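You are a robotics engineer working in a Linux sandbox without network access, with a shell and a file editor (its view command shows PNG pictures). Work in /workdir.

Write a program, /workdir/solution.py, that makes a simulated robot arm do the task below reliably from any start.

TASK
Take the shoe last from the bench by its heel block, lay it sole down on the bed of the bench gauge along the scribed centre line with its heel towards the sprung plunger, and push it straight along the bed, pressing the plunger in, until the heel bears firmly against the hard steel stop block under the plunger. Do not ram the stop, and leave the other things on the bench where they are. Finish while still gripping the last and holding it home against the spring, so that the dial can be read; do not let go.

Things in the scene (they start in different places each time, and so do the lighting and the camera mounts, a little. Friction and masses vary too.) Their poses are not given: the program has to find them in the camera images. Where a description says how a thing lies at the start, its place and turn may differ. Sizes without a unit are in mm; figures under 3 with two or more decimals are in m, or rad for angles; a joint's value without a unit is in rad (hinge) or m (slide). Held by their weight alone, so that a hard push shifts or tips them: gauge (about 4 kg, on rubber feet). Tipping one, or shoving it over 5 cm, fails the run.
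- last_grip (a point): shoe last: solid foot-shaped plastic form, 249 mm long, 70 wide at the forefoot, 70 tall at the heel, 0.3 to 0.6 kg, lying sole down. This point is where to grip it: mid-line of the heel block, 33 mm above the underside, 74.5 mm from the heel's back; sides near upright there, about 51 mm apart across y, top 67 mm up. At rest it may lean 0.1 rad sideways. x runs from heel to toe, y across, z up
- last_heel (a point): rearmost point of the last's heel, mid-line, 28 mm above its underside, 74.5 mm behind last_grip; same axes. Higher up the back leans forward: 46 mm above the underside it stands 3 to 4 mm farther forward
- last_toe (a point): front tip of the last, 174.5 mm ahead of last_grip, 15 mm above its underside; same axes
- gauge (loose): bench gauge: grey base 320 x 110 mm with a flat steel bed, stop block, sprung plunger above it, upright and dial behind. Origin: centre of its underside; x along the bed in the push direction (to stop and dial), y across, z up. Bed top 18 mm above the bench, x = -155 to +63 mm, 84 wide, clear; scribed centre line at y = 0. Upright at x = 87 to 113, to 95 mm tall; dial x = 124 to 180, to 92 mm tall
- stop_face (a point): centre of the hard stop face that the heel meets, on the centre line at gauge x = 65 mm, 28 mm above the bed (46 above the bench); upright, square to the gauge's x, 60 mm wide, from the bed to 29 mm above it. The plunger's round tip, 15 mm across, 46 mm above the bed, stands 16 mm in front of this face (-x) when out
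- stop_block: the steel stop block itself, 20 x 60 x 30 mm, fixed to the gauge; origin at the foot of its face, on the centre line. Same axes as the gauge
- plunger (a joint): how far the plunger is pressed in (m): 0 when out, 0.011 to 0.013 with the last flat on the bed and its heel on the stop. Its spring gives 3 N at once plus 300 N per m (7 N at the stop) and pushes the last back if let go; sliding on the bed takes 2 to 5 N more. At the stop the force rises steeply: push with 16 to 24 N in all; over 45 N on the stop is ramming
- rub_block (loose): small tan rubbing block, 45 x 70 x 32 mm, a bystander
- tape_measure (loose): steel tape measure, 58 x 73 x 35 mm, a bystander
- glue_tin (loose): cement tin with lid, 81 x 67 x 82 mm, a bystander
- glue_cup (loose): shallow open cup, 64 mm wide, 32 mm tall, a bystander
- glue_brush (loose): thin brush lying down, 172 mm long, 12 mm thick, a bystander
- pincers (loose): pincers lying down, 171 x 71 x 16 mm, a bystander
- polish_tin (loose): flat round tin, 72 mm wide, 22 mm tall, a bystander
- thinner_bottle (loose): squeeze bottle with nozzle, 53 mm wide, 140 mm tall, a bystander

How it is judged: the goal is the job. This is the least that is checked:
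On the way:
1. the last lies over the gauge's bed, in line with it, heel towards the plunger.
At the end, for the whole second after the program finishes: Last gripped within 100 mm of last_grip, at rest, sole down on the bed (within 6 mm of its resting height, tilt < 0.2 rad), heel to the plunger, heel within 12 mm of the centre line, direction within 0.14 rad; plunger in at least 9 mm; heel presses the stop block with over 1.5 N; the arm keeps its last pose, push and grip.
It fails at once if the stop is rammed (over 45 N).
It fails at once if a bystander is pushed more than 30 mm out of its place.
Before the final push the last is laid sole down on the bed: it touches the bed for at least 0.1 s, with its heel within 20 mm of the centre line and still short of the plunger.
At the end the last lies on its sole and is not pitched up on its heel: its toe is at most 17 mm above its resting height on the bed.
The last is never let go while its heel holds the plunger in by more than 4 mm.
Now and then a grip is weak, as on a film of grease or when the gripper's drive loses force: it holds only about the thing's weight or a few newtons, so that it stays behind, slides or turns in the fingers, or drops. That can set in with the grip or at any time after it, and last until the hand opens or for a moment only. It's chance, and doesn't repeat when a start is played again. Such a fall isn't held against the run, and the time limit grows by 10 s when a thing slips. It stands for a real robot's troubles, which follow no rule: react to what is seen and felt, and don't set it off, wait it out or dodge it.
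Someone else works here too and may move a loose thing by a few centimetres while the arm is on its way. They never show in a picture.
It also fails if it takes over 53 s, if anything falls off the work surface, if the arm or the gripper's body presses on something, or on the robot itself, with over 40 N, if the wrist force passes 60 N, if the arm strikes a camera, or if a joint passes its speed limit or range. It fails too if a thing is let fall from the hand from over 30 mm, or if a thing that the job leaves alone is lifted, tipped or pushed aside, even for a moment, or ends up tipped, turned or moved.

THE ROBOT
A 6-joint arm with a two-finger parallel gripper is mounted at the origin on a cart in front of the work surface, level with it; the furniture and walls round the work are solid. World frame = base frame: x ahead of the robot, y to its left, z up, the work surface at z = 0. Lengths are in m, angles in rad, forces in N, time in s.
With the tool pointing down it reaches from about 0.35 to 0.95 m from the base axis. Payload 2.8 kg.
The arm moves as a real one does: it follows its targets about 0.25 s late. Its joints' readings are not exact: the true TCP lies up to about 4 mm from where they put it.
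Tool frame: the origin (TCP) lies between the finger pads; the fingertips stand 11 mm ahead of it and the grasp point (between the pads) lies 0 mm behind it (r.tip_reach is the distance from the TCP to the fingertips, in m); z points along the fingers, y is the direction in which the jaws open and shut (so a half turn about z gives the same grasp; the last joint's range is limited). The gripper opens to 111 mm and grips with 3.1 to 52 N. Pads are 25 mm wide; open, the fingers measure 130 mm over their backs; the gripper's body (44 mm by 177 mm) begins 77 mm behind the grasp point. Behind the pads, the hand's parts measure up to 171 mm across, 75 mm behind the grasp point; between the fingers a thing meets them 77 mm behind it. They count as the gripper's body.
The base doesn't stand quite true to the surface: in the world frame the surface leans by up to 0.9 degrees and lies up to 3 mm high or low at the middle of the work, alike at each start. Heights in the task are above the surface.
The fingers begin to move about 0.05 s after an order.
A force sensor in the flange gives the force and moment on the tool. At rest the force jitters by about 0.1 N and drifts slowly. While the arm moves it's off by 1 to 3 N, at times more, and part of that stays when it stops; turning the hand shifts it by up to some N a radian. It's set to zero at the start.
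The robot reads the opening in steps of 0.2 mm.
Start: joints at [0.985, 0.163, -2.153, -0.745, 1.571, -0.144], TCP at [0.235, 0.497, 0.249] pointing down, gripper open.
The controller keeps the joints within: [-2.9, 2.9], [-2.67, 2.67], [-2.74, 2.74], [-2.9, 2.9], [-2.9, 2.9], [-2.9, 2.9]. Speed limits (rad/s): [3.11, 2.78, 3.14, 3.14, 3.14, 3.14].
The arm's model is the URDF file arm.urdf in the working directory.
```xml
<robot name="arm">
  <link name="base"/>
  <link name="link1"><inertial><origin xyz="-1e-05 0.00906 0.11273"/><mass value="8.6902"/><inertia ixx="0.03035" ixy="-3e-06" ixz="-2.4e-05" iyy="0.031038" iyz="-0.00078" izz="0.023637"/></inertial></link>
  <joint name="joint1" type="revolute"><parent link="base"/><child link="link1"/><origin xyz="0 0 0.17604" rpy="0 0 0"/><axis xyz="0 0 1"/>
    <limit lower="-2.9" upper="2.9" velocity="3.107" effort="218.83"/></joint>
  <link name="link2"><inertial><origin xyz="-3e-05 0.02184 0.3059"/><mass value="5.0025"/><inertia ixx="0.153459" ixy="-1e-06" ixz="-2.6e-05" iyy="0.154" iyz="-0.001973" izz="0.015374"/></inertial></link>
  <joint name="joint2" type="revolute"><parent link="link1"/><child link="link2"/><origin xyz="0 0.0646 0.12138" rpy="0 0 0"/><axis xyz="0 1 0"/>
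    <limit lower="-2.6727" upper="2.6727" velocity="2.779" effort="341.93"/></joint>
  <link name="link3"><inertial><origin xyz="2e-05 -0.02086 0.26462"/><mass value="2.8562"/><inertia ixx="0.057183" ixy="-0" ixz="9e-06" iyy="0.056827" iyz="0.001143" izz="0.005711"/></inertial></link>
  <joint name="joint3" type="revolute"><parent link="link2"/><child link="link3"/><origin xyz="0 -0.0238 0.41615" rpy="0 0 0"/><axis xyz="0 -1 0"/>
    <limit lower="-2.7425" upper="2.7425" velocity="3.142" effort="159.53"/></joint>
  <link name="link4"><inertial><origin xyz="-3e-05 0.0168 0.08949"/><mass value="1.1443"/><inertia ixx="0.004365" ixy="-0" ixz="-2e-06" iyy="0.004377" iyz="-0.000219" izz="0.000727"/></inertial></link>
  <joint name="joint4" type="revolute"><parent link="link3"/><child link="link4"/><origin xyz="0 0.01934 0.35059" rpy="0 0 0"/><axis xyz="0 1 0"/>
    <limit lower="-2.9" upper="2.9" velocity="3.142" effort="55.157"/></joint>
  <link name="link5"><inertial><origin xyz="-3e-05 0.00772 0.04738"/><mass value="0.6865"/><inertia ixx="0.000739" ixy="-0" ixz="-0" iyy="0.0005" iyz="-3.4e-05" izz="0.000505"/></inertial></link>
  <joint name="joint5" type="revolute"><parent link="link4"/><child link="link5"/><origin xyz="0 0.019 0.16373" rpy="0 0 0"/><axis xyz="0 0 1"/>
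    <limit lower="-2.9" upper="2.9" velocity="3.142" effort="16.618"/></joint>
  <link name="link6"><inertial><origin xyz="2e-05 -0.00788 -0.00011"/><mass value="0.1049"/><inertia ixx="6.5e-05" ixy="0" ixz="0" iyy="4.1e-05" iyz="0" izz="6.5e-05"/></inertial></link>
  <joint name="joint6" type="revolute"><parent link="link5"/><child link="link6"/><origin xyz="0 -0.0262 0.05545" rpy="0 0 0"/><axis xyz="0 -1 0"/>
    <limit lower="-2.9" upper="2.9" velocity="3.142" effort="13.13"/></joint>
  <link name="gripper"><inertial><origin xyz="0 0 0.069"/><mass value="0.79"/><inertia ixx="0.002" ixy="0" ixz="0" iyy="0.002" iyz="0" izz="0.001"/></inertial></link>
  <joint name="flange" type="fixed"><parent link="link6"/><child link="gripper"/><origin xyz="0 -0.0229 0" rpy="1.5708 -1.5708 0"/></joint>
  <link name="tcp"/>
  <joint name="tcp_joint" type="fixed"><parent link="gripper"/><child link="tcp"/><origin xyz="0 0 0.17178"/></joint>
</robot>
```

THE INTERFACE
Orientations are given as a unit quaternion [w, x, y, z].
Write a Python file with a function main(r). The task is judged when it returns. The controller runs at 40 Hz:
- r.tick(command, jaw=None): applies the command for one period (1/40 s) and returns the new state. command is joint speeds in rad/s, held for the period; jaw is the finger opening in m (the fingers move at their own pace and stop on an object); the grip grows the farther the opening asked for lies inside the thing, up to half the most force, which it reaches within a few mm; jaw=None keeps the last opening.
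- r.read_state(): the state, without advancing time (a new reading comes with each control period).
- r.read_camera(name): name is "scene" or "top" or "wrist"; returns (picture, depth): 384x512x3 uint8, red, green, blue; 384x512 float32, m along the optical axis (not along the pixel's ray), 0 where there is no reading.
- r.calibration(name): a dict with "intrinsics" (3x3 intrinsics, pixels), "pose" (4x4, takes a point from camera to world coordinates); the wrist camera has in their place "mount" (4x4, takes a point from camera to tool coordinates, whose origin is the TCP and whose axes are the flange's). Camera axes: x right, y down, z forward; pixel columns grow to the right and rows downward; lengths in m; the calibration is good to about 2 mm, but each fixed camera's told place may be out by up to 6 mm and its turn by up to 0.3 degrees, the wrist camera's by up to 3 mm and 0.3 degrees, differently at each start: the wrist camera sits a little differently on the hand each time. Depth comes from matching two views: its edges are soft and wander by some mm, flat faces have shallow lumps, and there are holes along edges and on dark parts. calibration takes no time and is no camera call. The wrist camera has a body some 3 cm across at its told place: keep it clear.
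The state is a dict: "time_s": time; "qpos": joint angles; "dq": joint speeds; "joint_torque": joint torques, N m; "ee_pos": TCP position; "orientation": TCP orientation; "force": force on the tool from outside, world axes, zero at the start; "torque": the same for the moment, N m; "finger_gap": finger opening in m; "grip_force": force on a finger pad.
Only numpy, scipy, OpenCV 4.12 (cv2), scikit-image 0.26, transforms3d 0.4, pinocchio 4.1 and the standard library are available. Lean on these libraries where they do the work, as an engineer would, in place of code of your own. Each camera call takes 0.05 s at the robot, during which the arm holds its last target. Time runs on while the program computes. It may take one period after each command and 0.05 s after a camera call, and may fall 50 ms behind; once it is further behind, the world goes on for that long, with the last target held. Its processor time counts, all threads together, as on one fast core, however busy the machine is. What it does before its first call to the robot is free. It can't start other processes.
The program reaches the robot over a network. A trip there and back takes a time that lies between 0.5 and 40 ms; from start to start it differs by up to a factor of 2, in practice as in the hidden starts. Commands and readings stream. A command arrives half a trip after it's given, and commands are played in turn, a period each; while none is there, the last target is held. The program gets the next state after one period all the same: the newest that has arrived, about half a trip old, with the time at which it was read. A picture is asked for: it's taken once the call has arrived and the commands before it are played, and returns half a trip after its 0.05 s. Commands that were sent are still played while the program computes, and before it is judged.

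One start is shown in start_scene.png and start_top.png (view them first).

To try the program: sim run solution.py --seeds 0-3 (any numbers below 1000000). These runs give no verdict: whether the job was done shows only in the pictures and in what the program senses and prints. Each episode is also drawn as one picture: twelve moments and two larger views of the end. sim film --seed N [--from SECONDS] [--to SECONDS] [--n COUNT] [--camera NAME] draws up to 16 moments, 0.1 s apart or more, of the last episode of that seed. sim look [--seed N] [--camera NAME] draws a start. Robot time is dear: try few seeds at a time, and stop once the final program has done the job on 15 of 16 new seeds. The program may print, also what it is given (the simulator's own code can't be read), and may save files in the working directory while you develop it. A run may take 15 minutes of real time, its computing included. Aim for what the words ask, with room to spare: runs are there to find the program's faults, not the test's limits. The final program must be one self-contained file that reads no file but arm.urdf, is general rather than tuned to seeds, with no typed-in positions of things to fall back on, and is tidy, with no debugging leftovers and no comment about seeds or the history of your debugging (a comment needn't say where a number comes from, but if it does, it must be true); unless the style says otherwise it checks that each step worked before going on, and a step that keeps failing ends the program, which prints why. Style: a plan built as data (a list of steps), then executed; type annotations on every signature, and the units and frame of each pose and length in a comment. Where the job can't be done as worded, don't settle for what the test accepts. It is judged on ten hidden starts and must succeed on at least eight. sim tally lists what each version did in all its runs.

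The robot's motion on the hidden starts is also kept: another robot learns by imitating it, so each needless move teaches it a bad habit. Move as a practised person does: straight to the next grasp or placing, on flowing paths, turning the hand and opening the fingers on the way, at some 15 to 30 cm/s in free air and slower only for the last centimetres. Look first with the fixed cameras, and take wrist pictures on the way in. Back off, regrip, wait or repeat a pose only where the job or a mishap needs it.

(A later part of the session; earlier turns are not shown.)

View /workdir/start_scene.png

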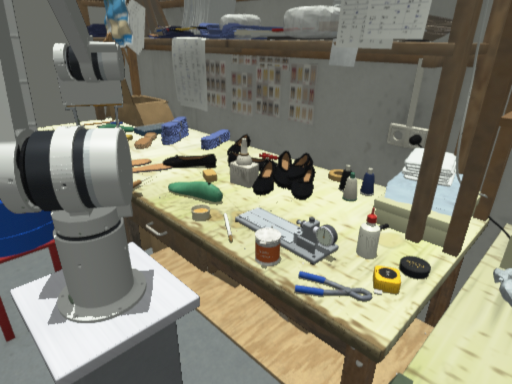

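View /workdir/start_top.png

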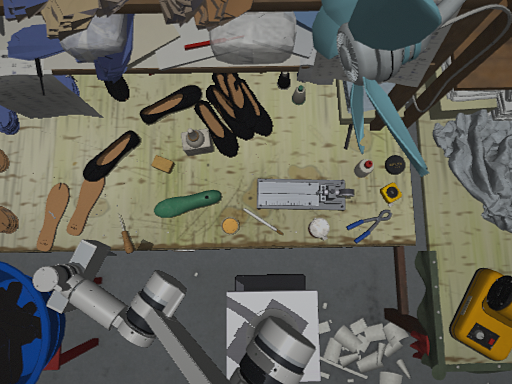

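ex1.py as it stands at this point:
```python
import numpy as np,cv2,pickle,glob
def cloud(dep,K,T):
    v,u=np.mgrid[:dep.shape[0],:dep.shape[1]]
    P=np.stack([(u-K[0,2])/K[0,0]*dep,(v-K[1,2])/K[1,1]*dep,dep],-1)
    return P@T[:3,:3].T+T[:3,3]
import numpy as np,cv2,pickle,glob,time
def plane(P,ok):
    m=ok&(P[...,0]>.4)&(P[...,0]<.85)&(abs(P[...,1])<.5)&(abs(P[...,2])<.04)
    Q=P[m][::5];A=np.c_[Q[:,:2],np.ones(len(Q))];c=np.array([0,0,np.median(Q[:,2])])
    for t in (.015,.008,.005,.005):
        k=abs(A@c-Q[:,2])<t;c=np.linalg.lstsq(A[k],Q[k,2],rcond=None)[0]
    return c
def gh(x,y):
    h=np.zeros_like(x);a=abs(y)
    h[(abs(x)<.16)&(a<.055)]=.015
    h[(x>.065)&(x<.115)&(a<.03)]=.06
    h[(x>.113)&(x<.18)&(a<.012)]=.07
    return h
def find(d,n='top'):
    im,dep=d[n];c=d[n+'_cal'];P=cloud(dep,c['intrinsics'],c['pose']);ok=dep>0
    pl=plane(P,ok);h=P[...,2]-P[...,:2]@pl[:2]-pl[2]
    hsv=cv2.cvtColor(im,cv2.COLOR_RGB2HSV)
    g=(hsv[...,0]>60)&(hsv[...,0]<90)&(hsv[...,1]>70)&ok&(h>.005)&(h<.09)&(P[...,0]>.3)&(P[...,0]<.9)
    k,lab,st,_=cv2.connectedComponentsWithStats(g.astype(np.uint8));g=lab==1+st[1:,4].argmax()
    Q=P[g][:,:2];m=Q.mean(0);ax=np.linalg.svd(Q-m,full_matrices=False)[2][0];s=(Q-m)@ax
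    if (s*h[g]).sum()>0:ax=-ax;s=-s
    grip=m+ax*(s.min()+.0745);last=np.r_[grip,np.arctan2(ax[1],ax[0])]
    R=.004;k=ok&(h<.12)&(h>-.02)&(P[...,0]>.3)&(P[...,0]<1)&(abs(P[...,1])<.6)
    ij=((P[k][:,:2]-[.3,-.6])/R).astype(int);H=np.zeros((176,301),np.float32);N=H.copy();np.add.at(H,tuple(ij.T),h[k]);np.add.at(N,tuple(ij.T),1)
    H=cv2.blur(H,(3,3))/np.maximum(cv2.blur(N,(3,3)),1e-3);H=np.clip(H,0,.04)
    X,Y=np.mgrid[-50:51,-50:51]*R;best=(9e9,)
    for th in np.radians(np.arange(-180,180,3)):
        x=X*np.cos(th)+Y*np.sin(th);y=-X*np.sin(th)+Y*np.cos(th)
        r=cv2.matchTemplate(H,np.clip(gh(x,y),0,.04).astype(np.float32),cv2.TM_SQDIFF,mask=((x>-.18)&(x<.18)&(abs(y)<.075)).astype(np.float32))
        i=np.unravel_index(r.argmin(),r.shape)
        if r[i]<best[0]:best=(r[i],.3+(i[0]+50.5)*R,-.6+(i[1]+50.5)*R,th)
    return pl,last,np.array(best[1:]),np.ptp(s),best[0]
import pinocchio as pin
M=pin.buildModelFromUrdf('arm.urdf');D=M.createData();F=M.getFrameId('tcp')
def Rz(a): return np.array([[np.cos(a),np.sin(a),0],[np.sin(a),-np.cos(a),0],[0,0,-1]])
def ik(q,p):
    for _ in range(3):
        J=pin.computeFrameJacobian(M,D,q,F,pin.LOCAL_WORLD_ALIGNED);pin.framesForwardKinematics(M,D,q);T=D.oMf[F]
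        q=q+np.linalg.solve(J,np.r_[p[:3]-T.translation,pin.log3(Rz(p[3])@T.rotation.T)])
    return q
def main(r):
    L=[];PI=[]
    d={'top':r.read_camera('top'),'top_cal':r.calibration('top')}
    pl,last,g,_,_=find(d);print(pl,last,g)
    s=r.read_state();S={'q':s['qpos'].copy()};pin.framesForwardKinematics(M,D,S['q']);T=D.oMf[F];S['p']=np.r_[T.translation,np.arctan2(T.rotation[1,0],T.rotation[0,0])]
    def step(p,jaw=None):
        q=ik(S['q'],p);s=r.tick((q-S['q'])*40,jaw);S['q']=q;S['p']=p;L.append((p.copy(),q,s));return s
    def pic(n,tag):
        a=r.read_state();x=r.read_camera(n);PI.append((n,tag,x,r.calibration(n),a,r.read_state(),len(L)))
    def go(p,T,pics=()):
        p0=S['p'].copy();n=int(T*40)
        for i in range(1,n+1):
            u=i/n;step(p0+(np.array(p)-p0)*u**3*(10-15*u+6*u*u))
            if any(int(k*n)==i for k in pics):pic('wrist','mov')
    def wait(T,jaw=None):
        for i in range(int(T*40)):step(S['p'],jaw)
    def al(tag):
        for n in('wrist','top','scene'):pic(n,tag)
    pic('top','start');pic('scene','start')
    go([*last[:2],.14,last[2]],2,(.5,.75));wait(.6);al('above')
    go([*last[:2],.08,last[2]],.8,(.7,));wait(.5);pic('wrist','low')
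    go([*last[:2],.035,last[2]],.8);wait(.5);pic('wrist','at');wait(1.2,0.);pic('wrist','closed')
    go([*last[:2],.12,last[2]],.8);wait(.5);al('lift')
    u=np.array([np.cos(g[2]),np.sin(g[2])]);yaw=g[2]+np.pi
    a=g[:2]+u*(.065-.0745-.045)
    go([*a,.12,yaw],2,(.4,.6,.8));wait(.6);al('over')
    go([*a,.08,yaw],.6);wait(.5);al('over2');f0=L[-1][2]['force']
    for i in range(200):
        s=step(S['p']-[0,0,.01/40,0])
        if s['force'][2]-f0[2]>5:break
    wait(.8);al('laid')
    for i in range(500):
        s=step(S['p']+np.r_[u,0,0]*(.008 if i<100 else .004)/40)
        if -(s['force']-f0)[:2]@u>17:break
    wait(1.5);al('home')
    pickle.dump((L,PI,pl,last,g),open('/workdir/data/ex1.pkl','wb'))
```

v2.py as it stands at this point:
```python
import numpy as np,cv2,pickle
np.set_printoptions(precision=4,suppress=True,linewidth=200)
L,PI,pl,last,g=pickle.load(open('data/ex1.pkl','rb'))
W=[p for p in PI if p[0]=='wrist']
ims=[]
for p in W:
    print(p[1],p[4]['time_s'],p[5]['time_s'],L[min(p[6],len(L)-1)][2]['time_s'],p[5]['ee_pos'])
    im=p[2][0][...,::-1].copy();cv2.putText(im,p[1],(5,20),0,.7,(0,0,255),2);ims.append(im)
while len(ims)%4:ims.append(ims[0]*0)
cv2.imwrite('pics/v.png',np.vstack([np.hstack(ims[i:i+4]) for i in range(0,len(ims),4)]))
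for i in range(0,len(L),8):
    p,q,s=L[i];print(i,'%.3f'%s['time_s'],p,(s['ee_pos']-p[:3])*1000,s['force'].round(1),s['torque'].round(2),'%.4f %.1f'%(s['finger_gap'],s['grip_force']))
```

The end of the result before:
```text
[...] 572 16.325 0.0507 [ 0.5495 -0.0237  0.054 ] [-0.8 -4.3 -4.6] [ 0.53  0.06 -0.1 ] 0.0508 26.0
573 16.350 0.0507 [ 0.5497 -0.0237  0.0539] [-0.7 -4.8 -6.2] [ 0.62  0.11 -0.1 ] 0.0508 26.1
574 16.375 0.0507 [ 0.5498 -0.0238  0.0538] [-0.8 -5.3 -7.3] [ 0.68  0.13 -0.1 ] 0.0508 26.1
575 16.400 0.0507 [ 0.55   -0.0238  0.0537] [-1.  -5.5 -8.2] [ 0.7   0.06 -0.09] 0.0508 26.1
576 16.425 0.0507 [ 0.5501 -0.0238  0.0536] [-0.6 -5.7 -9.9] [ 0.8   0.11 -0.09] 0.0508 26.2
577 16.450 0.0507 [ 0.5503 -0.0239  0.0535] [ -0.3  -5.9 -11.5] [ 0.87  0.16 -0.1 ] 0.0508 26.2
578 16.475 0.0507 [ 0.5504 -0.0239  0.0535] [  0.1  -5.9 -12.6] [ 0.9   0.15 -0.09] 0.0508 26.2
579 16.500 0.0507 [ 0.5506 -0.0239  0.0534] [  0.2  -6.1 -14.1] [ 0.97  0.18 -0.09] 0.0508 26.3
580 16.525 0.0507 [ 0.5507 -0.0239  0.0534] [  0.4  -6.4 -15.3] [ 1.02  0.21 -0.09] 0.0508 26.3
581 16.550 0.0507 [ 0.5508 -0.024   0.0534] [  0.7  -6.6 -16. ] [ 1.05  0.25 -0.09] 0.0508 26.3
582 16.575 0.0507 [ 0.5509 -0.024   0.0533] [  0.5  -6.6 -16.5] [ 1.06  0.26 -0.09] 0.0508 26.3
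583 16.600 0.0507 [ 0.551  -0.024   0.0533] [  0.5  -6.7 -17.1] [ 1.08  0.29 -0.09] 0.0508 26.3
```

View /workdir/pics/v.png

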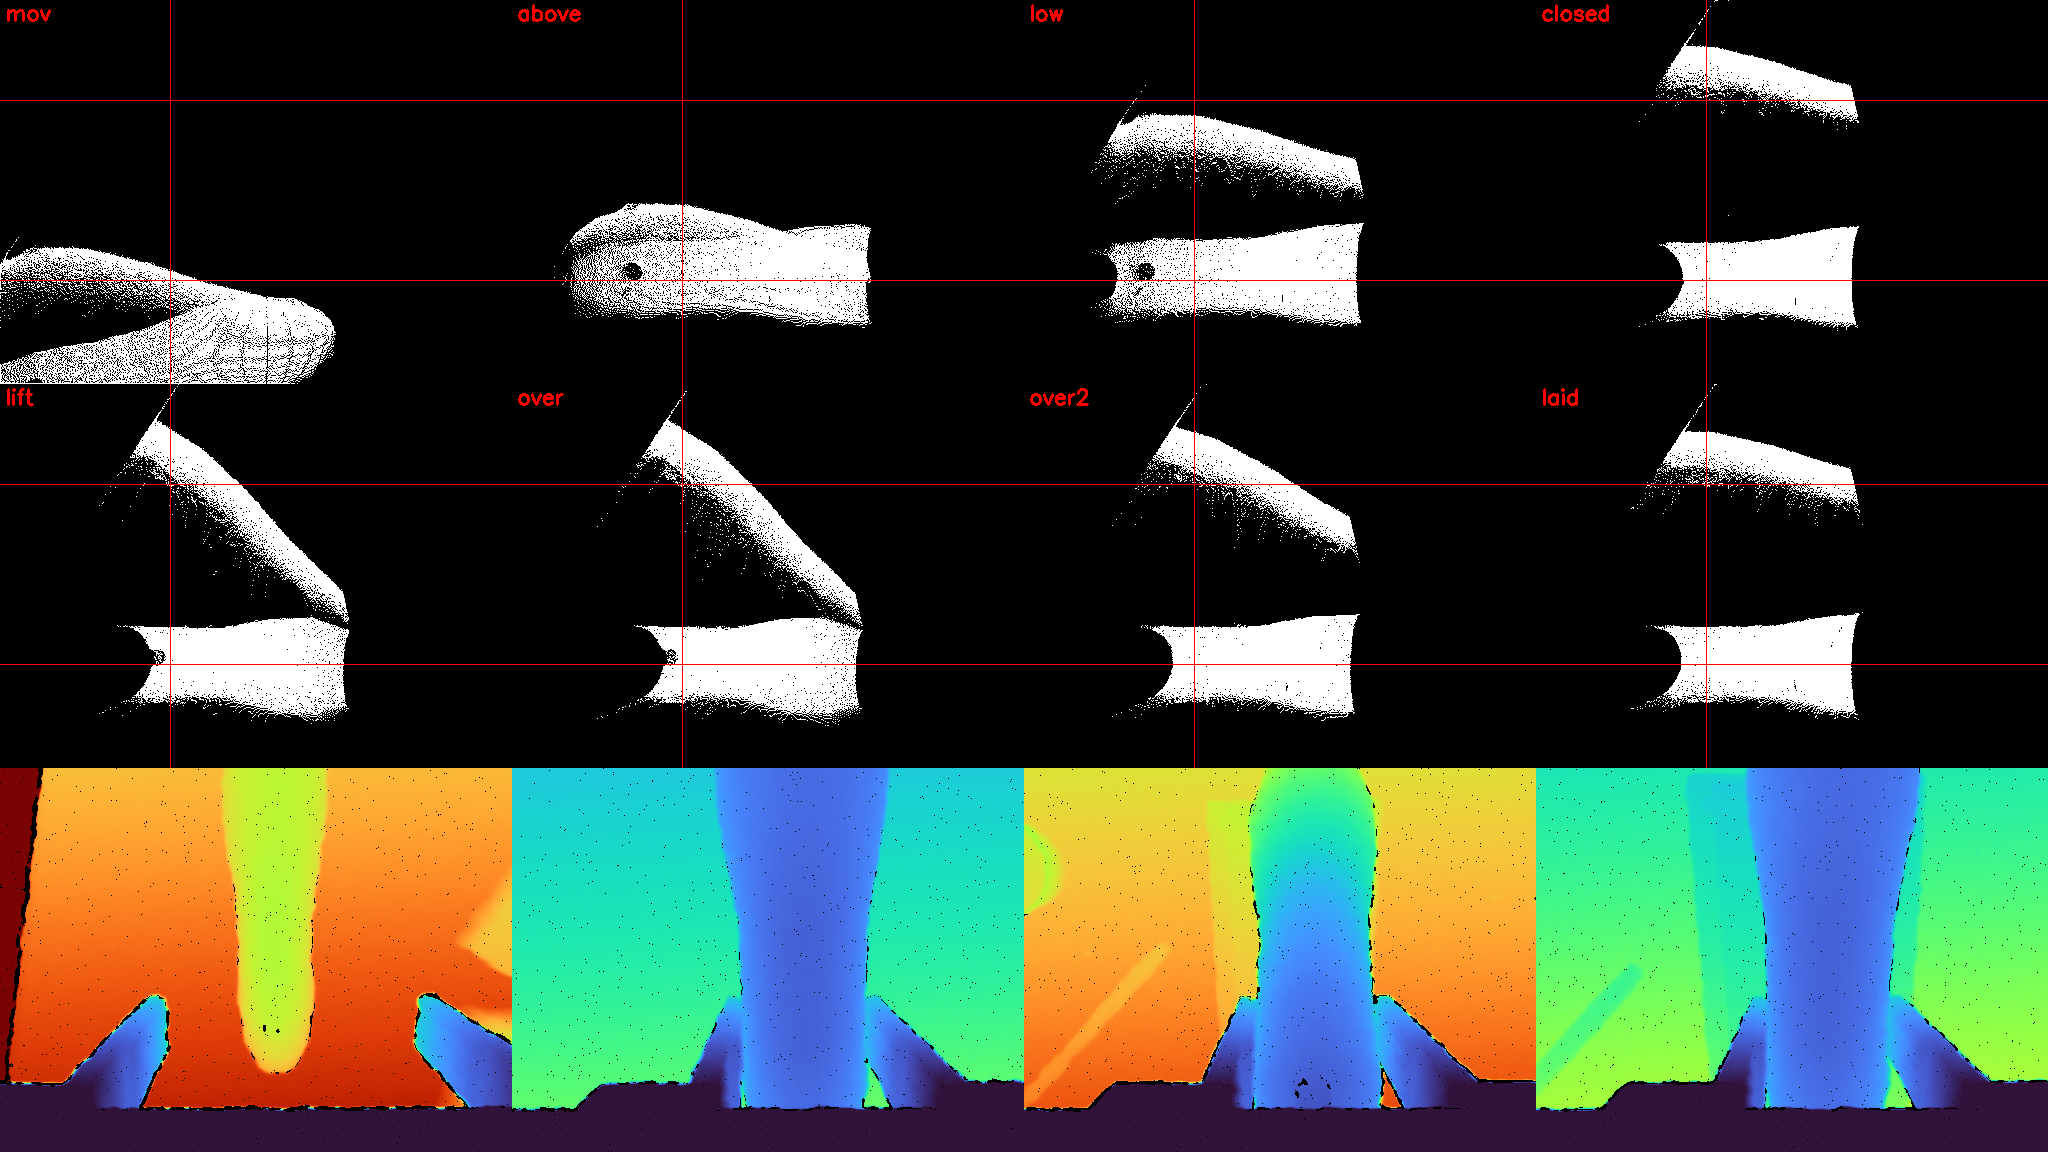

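```bash
cd /workdir; python - <<'E'
s=open('ex1.py').read()
head=s[:s.index("    pic('top','start')")]
head=head.replace("pin.log3(Rz(p[3])@T.rotation.T)","pin.log3(Rz(p[3])@pin.exp3(np.array([p[4],p[5],0.]))@T.rotation.T)").replace("T.rotation[0,0])]","T.rotation[0,0]),0,0]").replace("p0=S['p'].copy();","p0=S['p'].copy();p=np.r_[p,0,0][:6];")
open('head.txt','w').write(head)
open('ex2.py','w').write(head+'''
    ax=np.array([np.cos(last[2]),np.sin(last[2])])
    def at(dx,z,a=0,b=0): return [*(last[:2]+ax*dx),z,last[2],a,b]
    for k,(p,T) in enumerate([(at(.06,.17),1.8),(at(.04,.13,.6),1.2),(at(.04,.13,-.6),1.8),(at(-.06,.13,0,.0),1.3),(at(0,.13),.7)]):
        go(p,T);wait(.6);pic('wrist','scan')
    for dx,z in [(0,.024),(.012,.033),(.024,.033),(.024,.024),(.034,.028)]:
        z+=.002
        go(at(dx,z),.9 if S['p'][2]>.1 else .4);wait(.4);wait(.5,0.);pic('wrist','g%d'%(dx*1000))
        go(at(dx,z+.025),.5);wait(.5);pic('wrist','l');go(at(dx,z+.001),.5)
        go(at(dx,z+.001,0,-.12),.7);wait(.2);go(at(dx,z+.001),.4);wait(.3);wait(.3,.075)
    go(at(0,.17),.8)
    u=np.array([np.cos(g[2]),np.sin(g[2])]);yaw=g[2]+np.pi
    for dx,T in ((-.08,1.6),(.03,.8)):
        go([*(g[:2]+u*dx),.19,yaw],T);wait(.6);pic('wrist','gauge')
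    pic('top','e')
    pickle.dump((L,PI,pl,last,g),open('/workdir/data/ex2.pkl','wb'))
''')
E
sim run ex2.py --seeds 0-0
cat > v4.py <<'E'
import numpy as np,cv2,pickle
from scipy.spatial.transform import Rotation as Ro
np.set_printoptions(precision=4,suppress=True,linewidth=200)
L,PI,pl,last,g=pickle.load(open('data/ex2.pkl','rb'))
W=[p for p in PI if p[0]=='wrist'];ims=[]
for p in W:
    im=p[2][0][...,::-1].copy();cv2.putText(im,p[1],(5,20),0,.7,(0,0,255),2);ims.append(im)
while len(ims)%5:ims.append(ims[0]*0)
cv2.imwrite('pics/v.png',cv2.resize(np.vstack([np.hstack(ims[i:i+5]) for i in range(0,len(ims),5)]),None,fx=.75,fy=.75))
for p in W:
  if p[1][0]=='g' and p[1]!='gauge':
    i0=p[6];print(p[1]);f0=np.mean([L[i][2]['force'] for i in range(i0-24,i0-16)],0);t0=np.mean([L[i][2]['torque'] for i in range(i0-24,i0-16)],0)
    for i in range(i0,i0+110,5):
        pp,q,s=L[i];R=Ro.from_quat(s['orientation'],scalar_first=True).as_matrix();f=R.T@(s['force']-f0);t=R.T@(s['torque']-t0)-np.cross([0,0,.172],f)
        print(' ',i,'%.4f %.3f'%(s['ee_pos'][2],R[2,0]),f.round(1),t.round(2),'%.4f'%s['finger_gap'])
E
python v4.py
```

View /workdir/pics/v.png

```text
seed 0: ran (41.24 s, 0.47 s of it while the program computed)
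  peaks (forces smoothed over 0.04 s; joint_speed as a share of its limit): {'wrist_N': 32.77, 'joint_speed': 0.76}
  printed:
    [-0.00594839  0.00068249  0.00457573] [0.48990523 0.30530238 1.82600457] [ 0.546     -0.078     -1.6231562]
seed 0 drawn, picture: /workdir/pics/film_10_0.png
1 run
g0
  464 0.0265 0.001 [1.3 3.3 0.5] [ 0.03 -0.05 -0.31] 0.0518
  469 0.0265 0.001 [ 0.4  1.  -0.4] [-0.01 -0.03  0.03] 0.0515
  474 0.0265 0.001 [ 0.7  0.9 -0.4] [-0.04 -0.07  0.03] 0.0515
  479 0.0284 0.000 [ 0.1 -0.6  5.2] [-0.07 -0.13 -0.  ] 0.0515
  484 0.0394 0.001 [-0.3 -0.4  5. ] [-0.06 -0.17  0.  ] 0.0515
  489 0.0504 0.002 [ 0.6 -0.   4.3] [ 0.   -0.29  0.01] 0.0515
  494 0.0524 0.002 [ 0.2 -0.2  4.8] [-0.01 -0.22 -0.  ] 0.0515
  499 0.0513 0.001 [ 0.2 -0.6  4.8] [-0.06 -0.24  0.  ] 0.0515
  504 0.0509 0.001 [ 0.7 -0.6  4.7] [-0.08 -0.28 -0.  ] 0.0515
  509 0.0508 0.001 [ 0.4 -0.5  4.7] [-0.06 -0.25 -0.  ] 0.0515
  514 0.0508 0.001 [ 0.3 -0.7  4.7] [-0.09 -0.23 -0.  ] 0.0515
  519 0.0494 0.001 [-0.1 -0.8  3.6] [-0.11 -0.15  0.  ] 0.0515
  524 0.0393 0.001 [ 1.  -0.3  4.3] [-0.05 -0.34  0.  ] 0.0515
  529 0.0282 -0.002 [-0.1 -0.7  1.7] [-0.09  0.03  0.03] 0.0515
  534 0.0268 -0.002 [ 0.5 -1.1  0.3] [ 0.04  0.12 -0.07] 0.0515
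  539 0.0280 -0.014 [-0.1 -1.5  1.3] [-0.02  0.19 -0.09] 0.0515
  544 0.0286 -0.040 [-1.  -0.5  0.5] [-0.02  0.19 -0.02] 0.0513
  549 0.0270 -0.073 [-0.6  0.6  0.6] [0.01 0.2  0.07] 0.0513
  554 0.0263 -0.100 [-2.9 -0.5 -4.8] [-0.    0.23 -0.  ] 0.0513
  559 0.0260 -0.113 [-4.  -1.6 -7.6] [ 0.07  0.24 -0.06] 0.0513
  564 0.0259 -0.118 [-3.5 -2.3 -8.9] [ 0.05  0.24 -0.07] 0.0513
  569 0.0259 -0.119 [-4.1 -2.3 -9.2] [ 0.05  0.2  -0.07] 0.0513
g12
  652 0.0352 0.000 [-0.3  0.4  3.2] [0.03 0.05 0.01] 0.0504
  657 0.0353 0.000 [-0.4  0.2  3.6] [0.   0.06 0.01] 0.0504
  662 0.0357 -0.000 [0.2 0.  5.5] [ 0.01 -0.11  0.  ] 0.0504
  667 0.0404 -0.000 [ 0.5 -0.5  5.5] [-0.06 -0.21  0.01] 0.0504
  672 0.0512 0.001 [-0.4  0.   4.7] [ 0.02 -0.07 -0.  ] 0.0504
  677 0.0605 0.002 [0.1 0.4 3.5] [ 0.06 -0.15  0.  ] 0.0504
  682 0.0621 0.002 [0.5 0.5 4.1] [ 0.08 -0.22  0.  ] 0.0504
  687 0.0606 0.001 [-0.5 -0.3  5. ] [-0.03 -0.08 -0.  ] 0.0504
  692 0.0601 0.000 [-0.3  0.5  4.6] [ 0.09 -0.11 -0.01] 0.0504
  697 0.0600 0.000 [-0.2  0.1  4.3] [ 0.04 -0.1  -0.01] 0.0504
  702 0.0600 0.000 [-0.5  0.3  4.7] [ 0.07 -0.05 -0.01] 0.0504
  707 0.0585 0.001 [-0.1  0.2  3.3] [ 0.04 -0.11 -0.  ] 0.0504
  712 0.0484 0.000 [0.1 1.  4.2] [ 0.15 -0.17  0.  ] 0.0504
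  717 0.0374 -0.001 [-0.4 -0.5  5.7] [-0.05 -0.07  0.  ] 0.0504
  722 0.0351 -0.001 [-0.4 -0.6  1.3] [ 0.06  0.03 -0.02] 0.0504
  727 0.0365 -0.012 [-0.2 -0.6  4. ] [-0.06 -0.05 -0.02] 0.0504
  732 0.0372 -0.038 [-0.7  0.3  1.8] [-0.07  0.19  0.07] 0.0504
  737 0.0359 -0.072 [-1.4  1.3 -0.5] [0.03 0.38 0.09] 0.0504
  742 0.0349 -0.098 [-0.7  1.7 -2.5] [0.03 0.27 0.1 ] 0.0504
  747 0.0350 -0.111 [-0.   1.4 -0.5] [-0.01  0.42  0.12] 0.0504
  752 0.0356 -0.116 [ 1.1 -0.   0.3] [0.   0.4  0.02] 0.0504
  757 0.0360 -0.116 [ 0.2 -0.7  0.5] [ 0.06  0.34 -0.05] 0.0504
g24
  840 0.0356 0.000 [-0.8  0.2 -0.6] [-0.02 -0.01 -0.01] 0.0515
  845 0.0356 0.000 [-1.1  0.3 -0.6] [ 0.    0.02 -0.01] 0.0515
  850 0.0354 -0.000 [-2.4  0.6 -9.6] [-0.04 -0.05  0.  ] 0.0515
  855 0.0359 -0.001 [0.1 0.  4.5] [0.03 0.   0.01] 0.0515
  860 0.0457 -0.001 [-0.2 -0.8  4.4] [-0.12 -0.07 -0.01] 0.0513
  865 0.0581 0.002 [-0.5  0.4  3.4] [ 0.01 -0.04  0.01] 0.0510
  870 0.0610 0.002 [0.3 0.1 3.9] [ 0.04 -0.14  0.  ] 0.0510
  875 0.0601 0.001 [-0.3 -0.3  4.3] [-0.03 -0.07 -0.01] 0.0510
  880 0.0597 0.001 [-0.1 -0.1  4.2] [-0.   -0.08 -0.  ] 0.0510
  885 0.0596 0.000 [-0.2 -0.1  4.5] [ 0.02 -0.06 -0.01] 0.0510
  890 0.0599 0.001 [-0.2 -0.1  4.1] [-0.02 -0.07 -0.01] 0.0510
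  895 0.0587 0.001 [-0.5  0.8  3.1] [ 0.15 -0.01 -0.01] 0.0510
  900 0.0488 0.001 [ 0.2 -0.3  3. ] [-0.06 -0.06  0.01] 0.0510
  905 0.0376 -0.001 [-0.6  0.6  2.4] [0.06 0.1  0.05] 0.0510
  910 0.0358 -0.001 [-0.5 -1.5 -1.4] [ 0.07  0.08 -0.04] 0.0510
  915 0.0370 -0.013 [-0.2 -0.7  2.7] [ 0.01  0.11 -0.05] 0.0510
  920 0.0370 -0.039 [-0.4  1.   1.1] [0.06 0.18 0.04] 0.0510
  925 0.0359 -0.073 [-1.9 -1.3 -7.5] [ 0.05  0.35 -0.01] 0.0506
  930 0.0357 -0.099 [ -3.9  -4.4 -16.5] [ 0.1   0.25 -0.04] 0.0504
  935 0.0356 -0.112 [ -4.1  -4.7 -20.6] [ 0.29  0.22 -0.04] 0.0504
  940 0.0357 -0.117 [ -1.9  -1.6 -12.6] [-0.02  0.28  0.03] 0.0504
  945 0.0357 -0.117 [ -2.5  -1.2 -13.1] [0.05 0.23 0.04] 0.0504
g24
  1028 0.0264 0.000 [-0.1 -0.5  3.9] [-0.02 -0.02 -0.02] 0.0508
  1033 0.0265 0.000 [0.2 0.1 4. ] [ 0.06 -0.07 -0.02] 0.0508
  1038 0.0265 0.000 [ 0.2 -0.2  4.2] [ 0.03 -0.08 -0.02] 0.0508
  1043 0.0283 -0.000 [ 0.1 -0.2  6.1] [-0.01 -0.13 -0.01] 0.0508
  1048 0.0394 0.001 [0.6 0.2 4.6] [ 0.03 -0.21 -0.  ] 0.0508
  1053 0.0511 0.002 [0.6 0.7 3.8] [ 0.08 -0.18  0.01] 0.0508
  1058 0.0527 0.002 [0.2 0.1 4.9] [ 0.03 -0.13  0.  ] 0.0508
  1063 0.0515 0.001 [0.4 0.  4.8] [ 0.03 -0.15  0.  ] 0.0508
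  1068 0.0510 0.000 [0.5 0.1 4.5] [ 0.01 -0.17 -0.  ] 0.0508
  1073 0.0509 0.000 [0.4 0.2 4.7] [ 0.03 -0.17  0.  ] 0.0508
  1078 0.0508 0.000 [0.6 0.2 4.7] [ 0.04 -0.2  -0.  ] 0.0508
  1083 0.0494 0.001 [ 0.4 -0.1  3.2] [-0.03 -0.15  0.01] 0.0508
  1088 0.0393 0.000 [-0.  -0.1  5. ] [-0.02 -0.1  -0.  ] 0.0508
  1093 0.0281 -0.002 [-0.   0.3  3.9] [ 0.02 -0.06  0.05] 0.0508
  1098 0.0264 -0.001 [ 0.3 -0.   3.1] [ 0.05 -0.04 -0.02] 0.0508
  1103 0.0278 -0.012 [0.  0.3 3.6] [ 0.1  -0.01 -0.01] 0.0508
  1108 0.0280 -0.038 [0.  0.8 2.5] [0.03 0.04 0.05] 0.0508
  1113 0.0263 -0.072 [-2.   1.  -2.7] [0.01 0.24 0.05] 0.0508
  1118 0.0264 -0.099 [-2.3  1.2 -4. ] [-0.02  0.26  0.06] 0.0506
  1123 0.0265 -0.111 [-0.7  2.  -2.3] [-0.    0.33  0.1 ] 0.0506
  1128 0.0266 -0.116 [ 0.6  1.4 -0. ] [0.01 0.31 0.12] 0.0506
  1133 0.0269 -0.116 [-0.   0.3  1. ] [0.05 0.28 0.01] 0.0506
g34
  1216 0.0303 0.000 [-0.7 -0.5 -0.1] [-0.03 -0.02 -0.01] 0.0513
  1221 0.0303 0.000 [-0.7 -0.5  0.1] [-0.04 -0.04 -0.01] 0.0513
  1226 0.0306 -0.000 [ 0.3 -0.4  4.2] [-0.05 -0.03  0.02] 0.0513
  1231 0.0353 -0.000 [ 0.3 -0.6  5.4] [-0.07 -0.12  0.  ] 0.0513
  1236 0.0461 0.001 [-0.4 -1.1  6.3] [-0.07  0.01 -0.  ] 0.0499
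  1241 0.0556 0.003 [ 0.1 -0.6  3.9] [-0.11 -0.1  -0.  ] 0.0499
  1246 0.0568 0.002 [-0.2 -0.4  4.2] [-0.04 -0.05  0.  ] 0.0499
  1251 0.0556 0.001 [ 0.1 -0.6  4. ] [-0.07 -0.1   0.  ] 0.0499
  1256 0.0551 0.000 [ 0.1 -0.5  4. ] [-0.05 -0.07  0.01] 0.0499
  1261 0.0550 0.000 [ 0.2 -0.9  4. ] [-0.13 -0.1   0.  ] 0.0499
  1266 0.0550 0.000 [ 0.3 -0.5  4.1] [-0.05 -0.11  0.  ] 0.0499
  1271 0.0535 0.001 [0.2 0.4 3.5] [ 0.08 -0.08  0.01] 0.0499
  1276 0.0433 0.000 [ 0.3 -0.9  4.1] [-0.14 -0.12  0.  ] 0.0499
  1281 0.0327 -0.001 [-0.7 -0.3 -1.6] [-0.1   0.23  0.04] 0.0499
  1286 0.0320 0.000 [ -2.5  -4.4 -16.1] [ 0.3   0.3  -0.12] 0.0499
  1291 0.0325 -0.009 [-0.1 -2.1 -1.9] [ 0.11  0.34 -0.1 ] 0.0499
  1296 0.0322 -0.036 [ -2.1  -4.6 -13.8] [ 0.23  0.52 -0.14] 0.0499
  1301 0.0318 -0.069 [ -4.   -5.7 -21.3] [ 0.3   0.42 -0.14] 0.0499
  1306 0.0314 -0.095 [ -6.   -7.3 -26.9] [ 0.3   0.35 -0.15] 0.0499
  1311 0.0312 -0.109 [ -6.9  -8.2 -30.4] [ 0.32  0.39 -0.17] 0.0501
  1316 0.0311 -0.114 [ -6.5  -7.6 -30.5] [ 0.4   0.41 -0.15] 0.0501
  1321 0.0311 -0.114 [ -7.4  -7.7 -30.8] [ 0.41  0.42 -0.17] 0.0501
```

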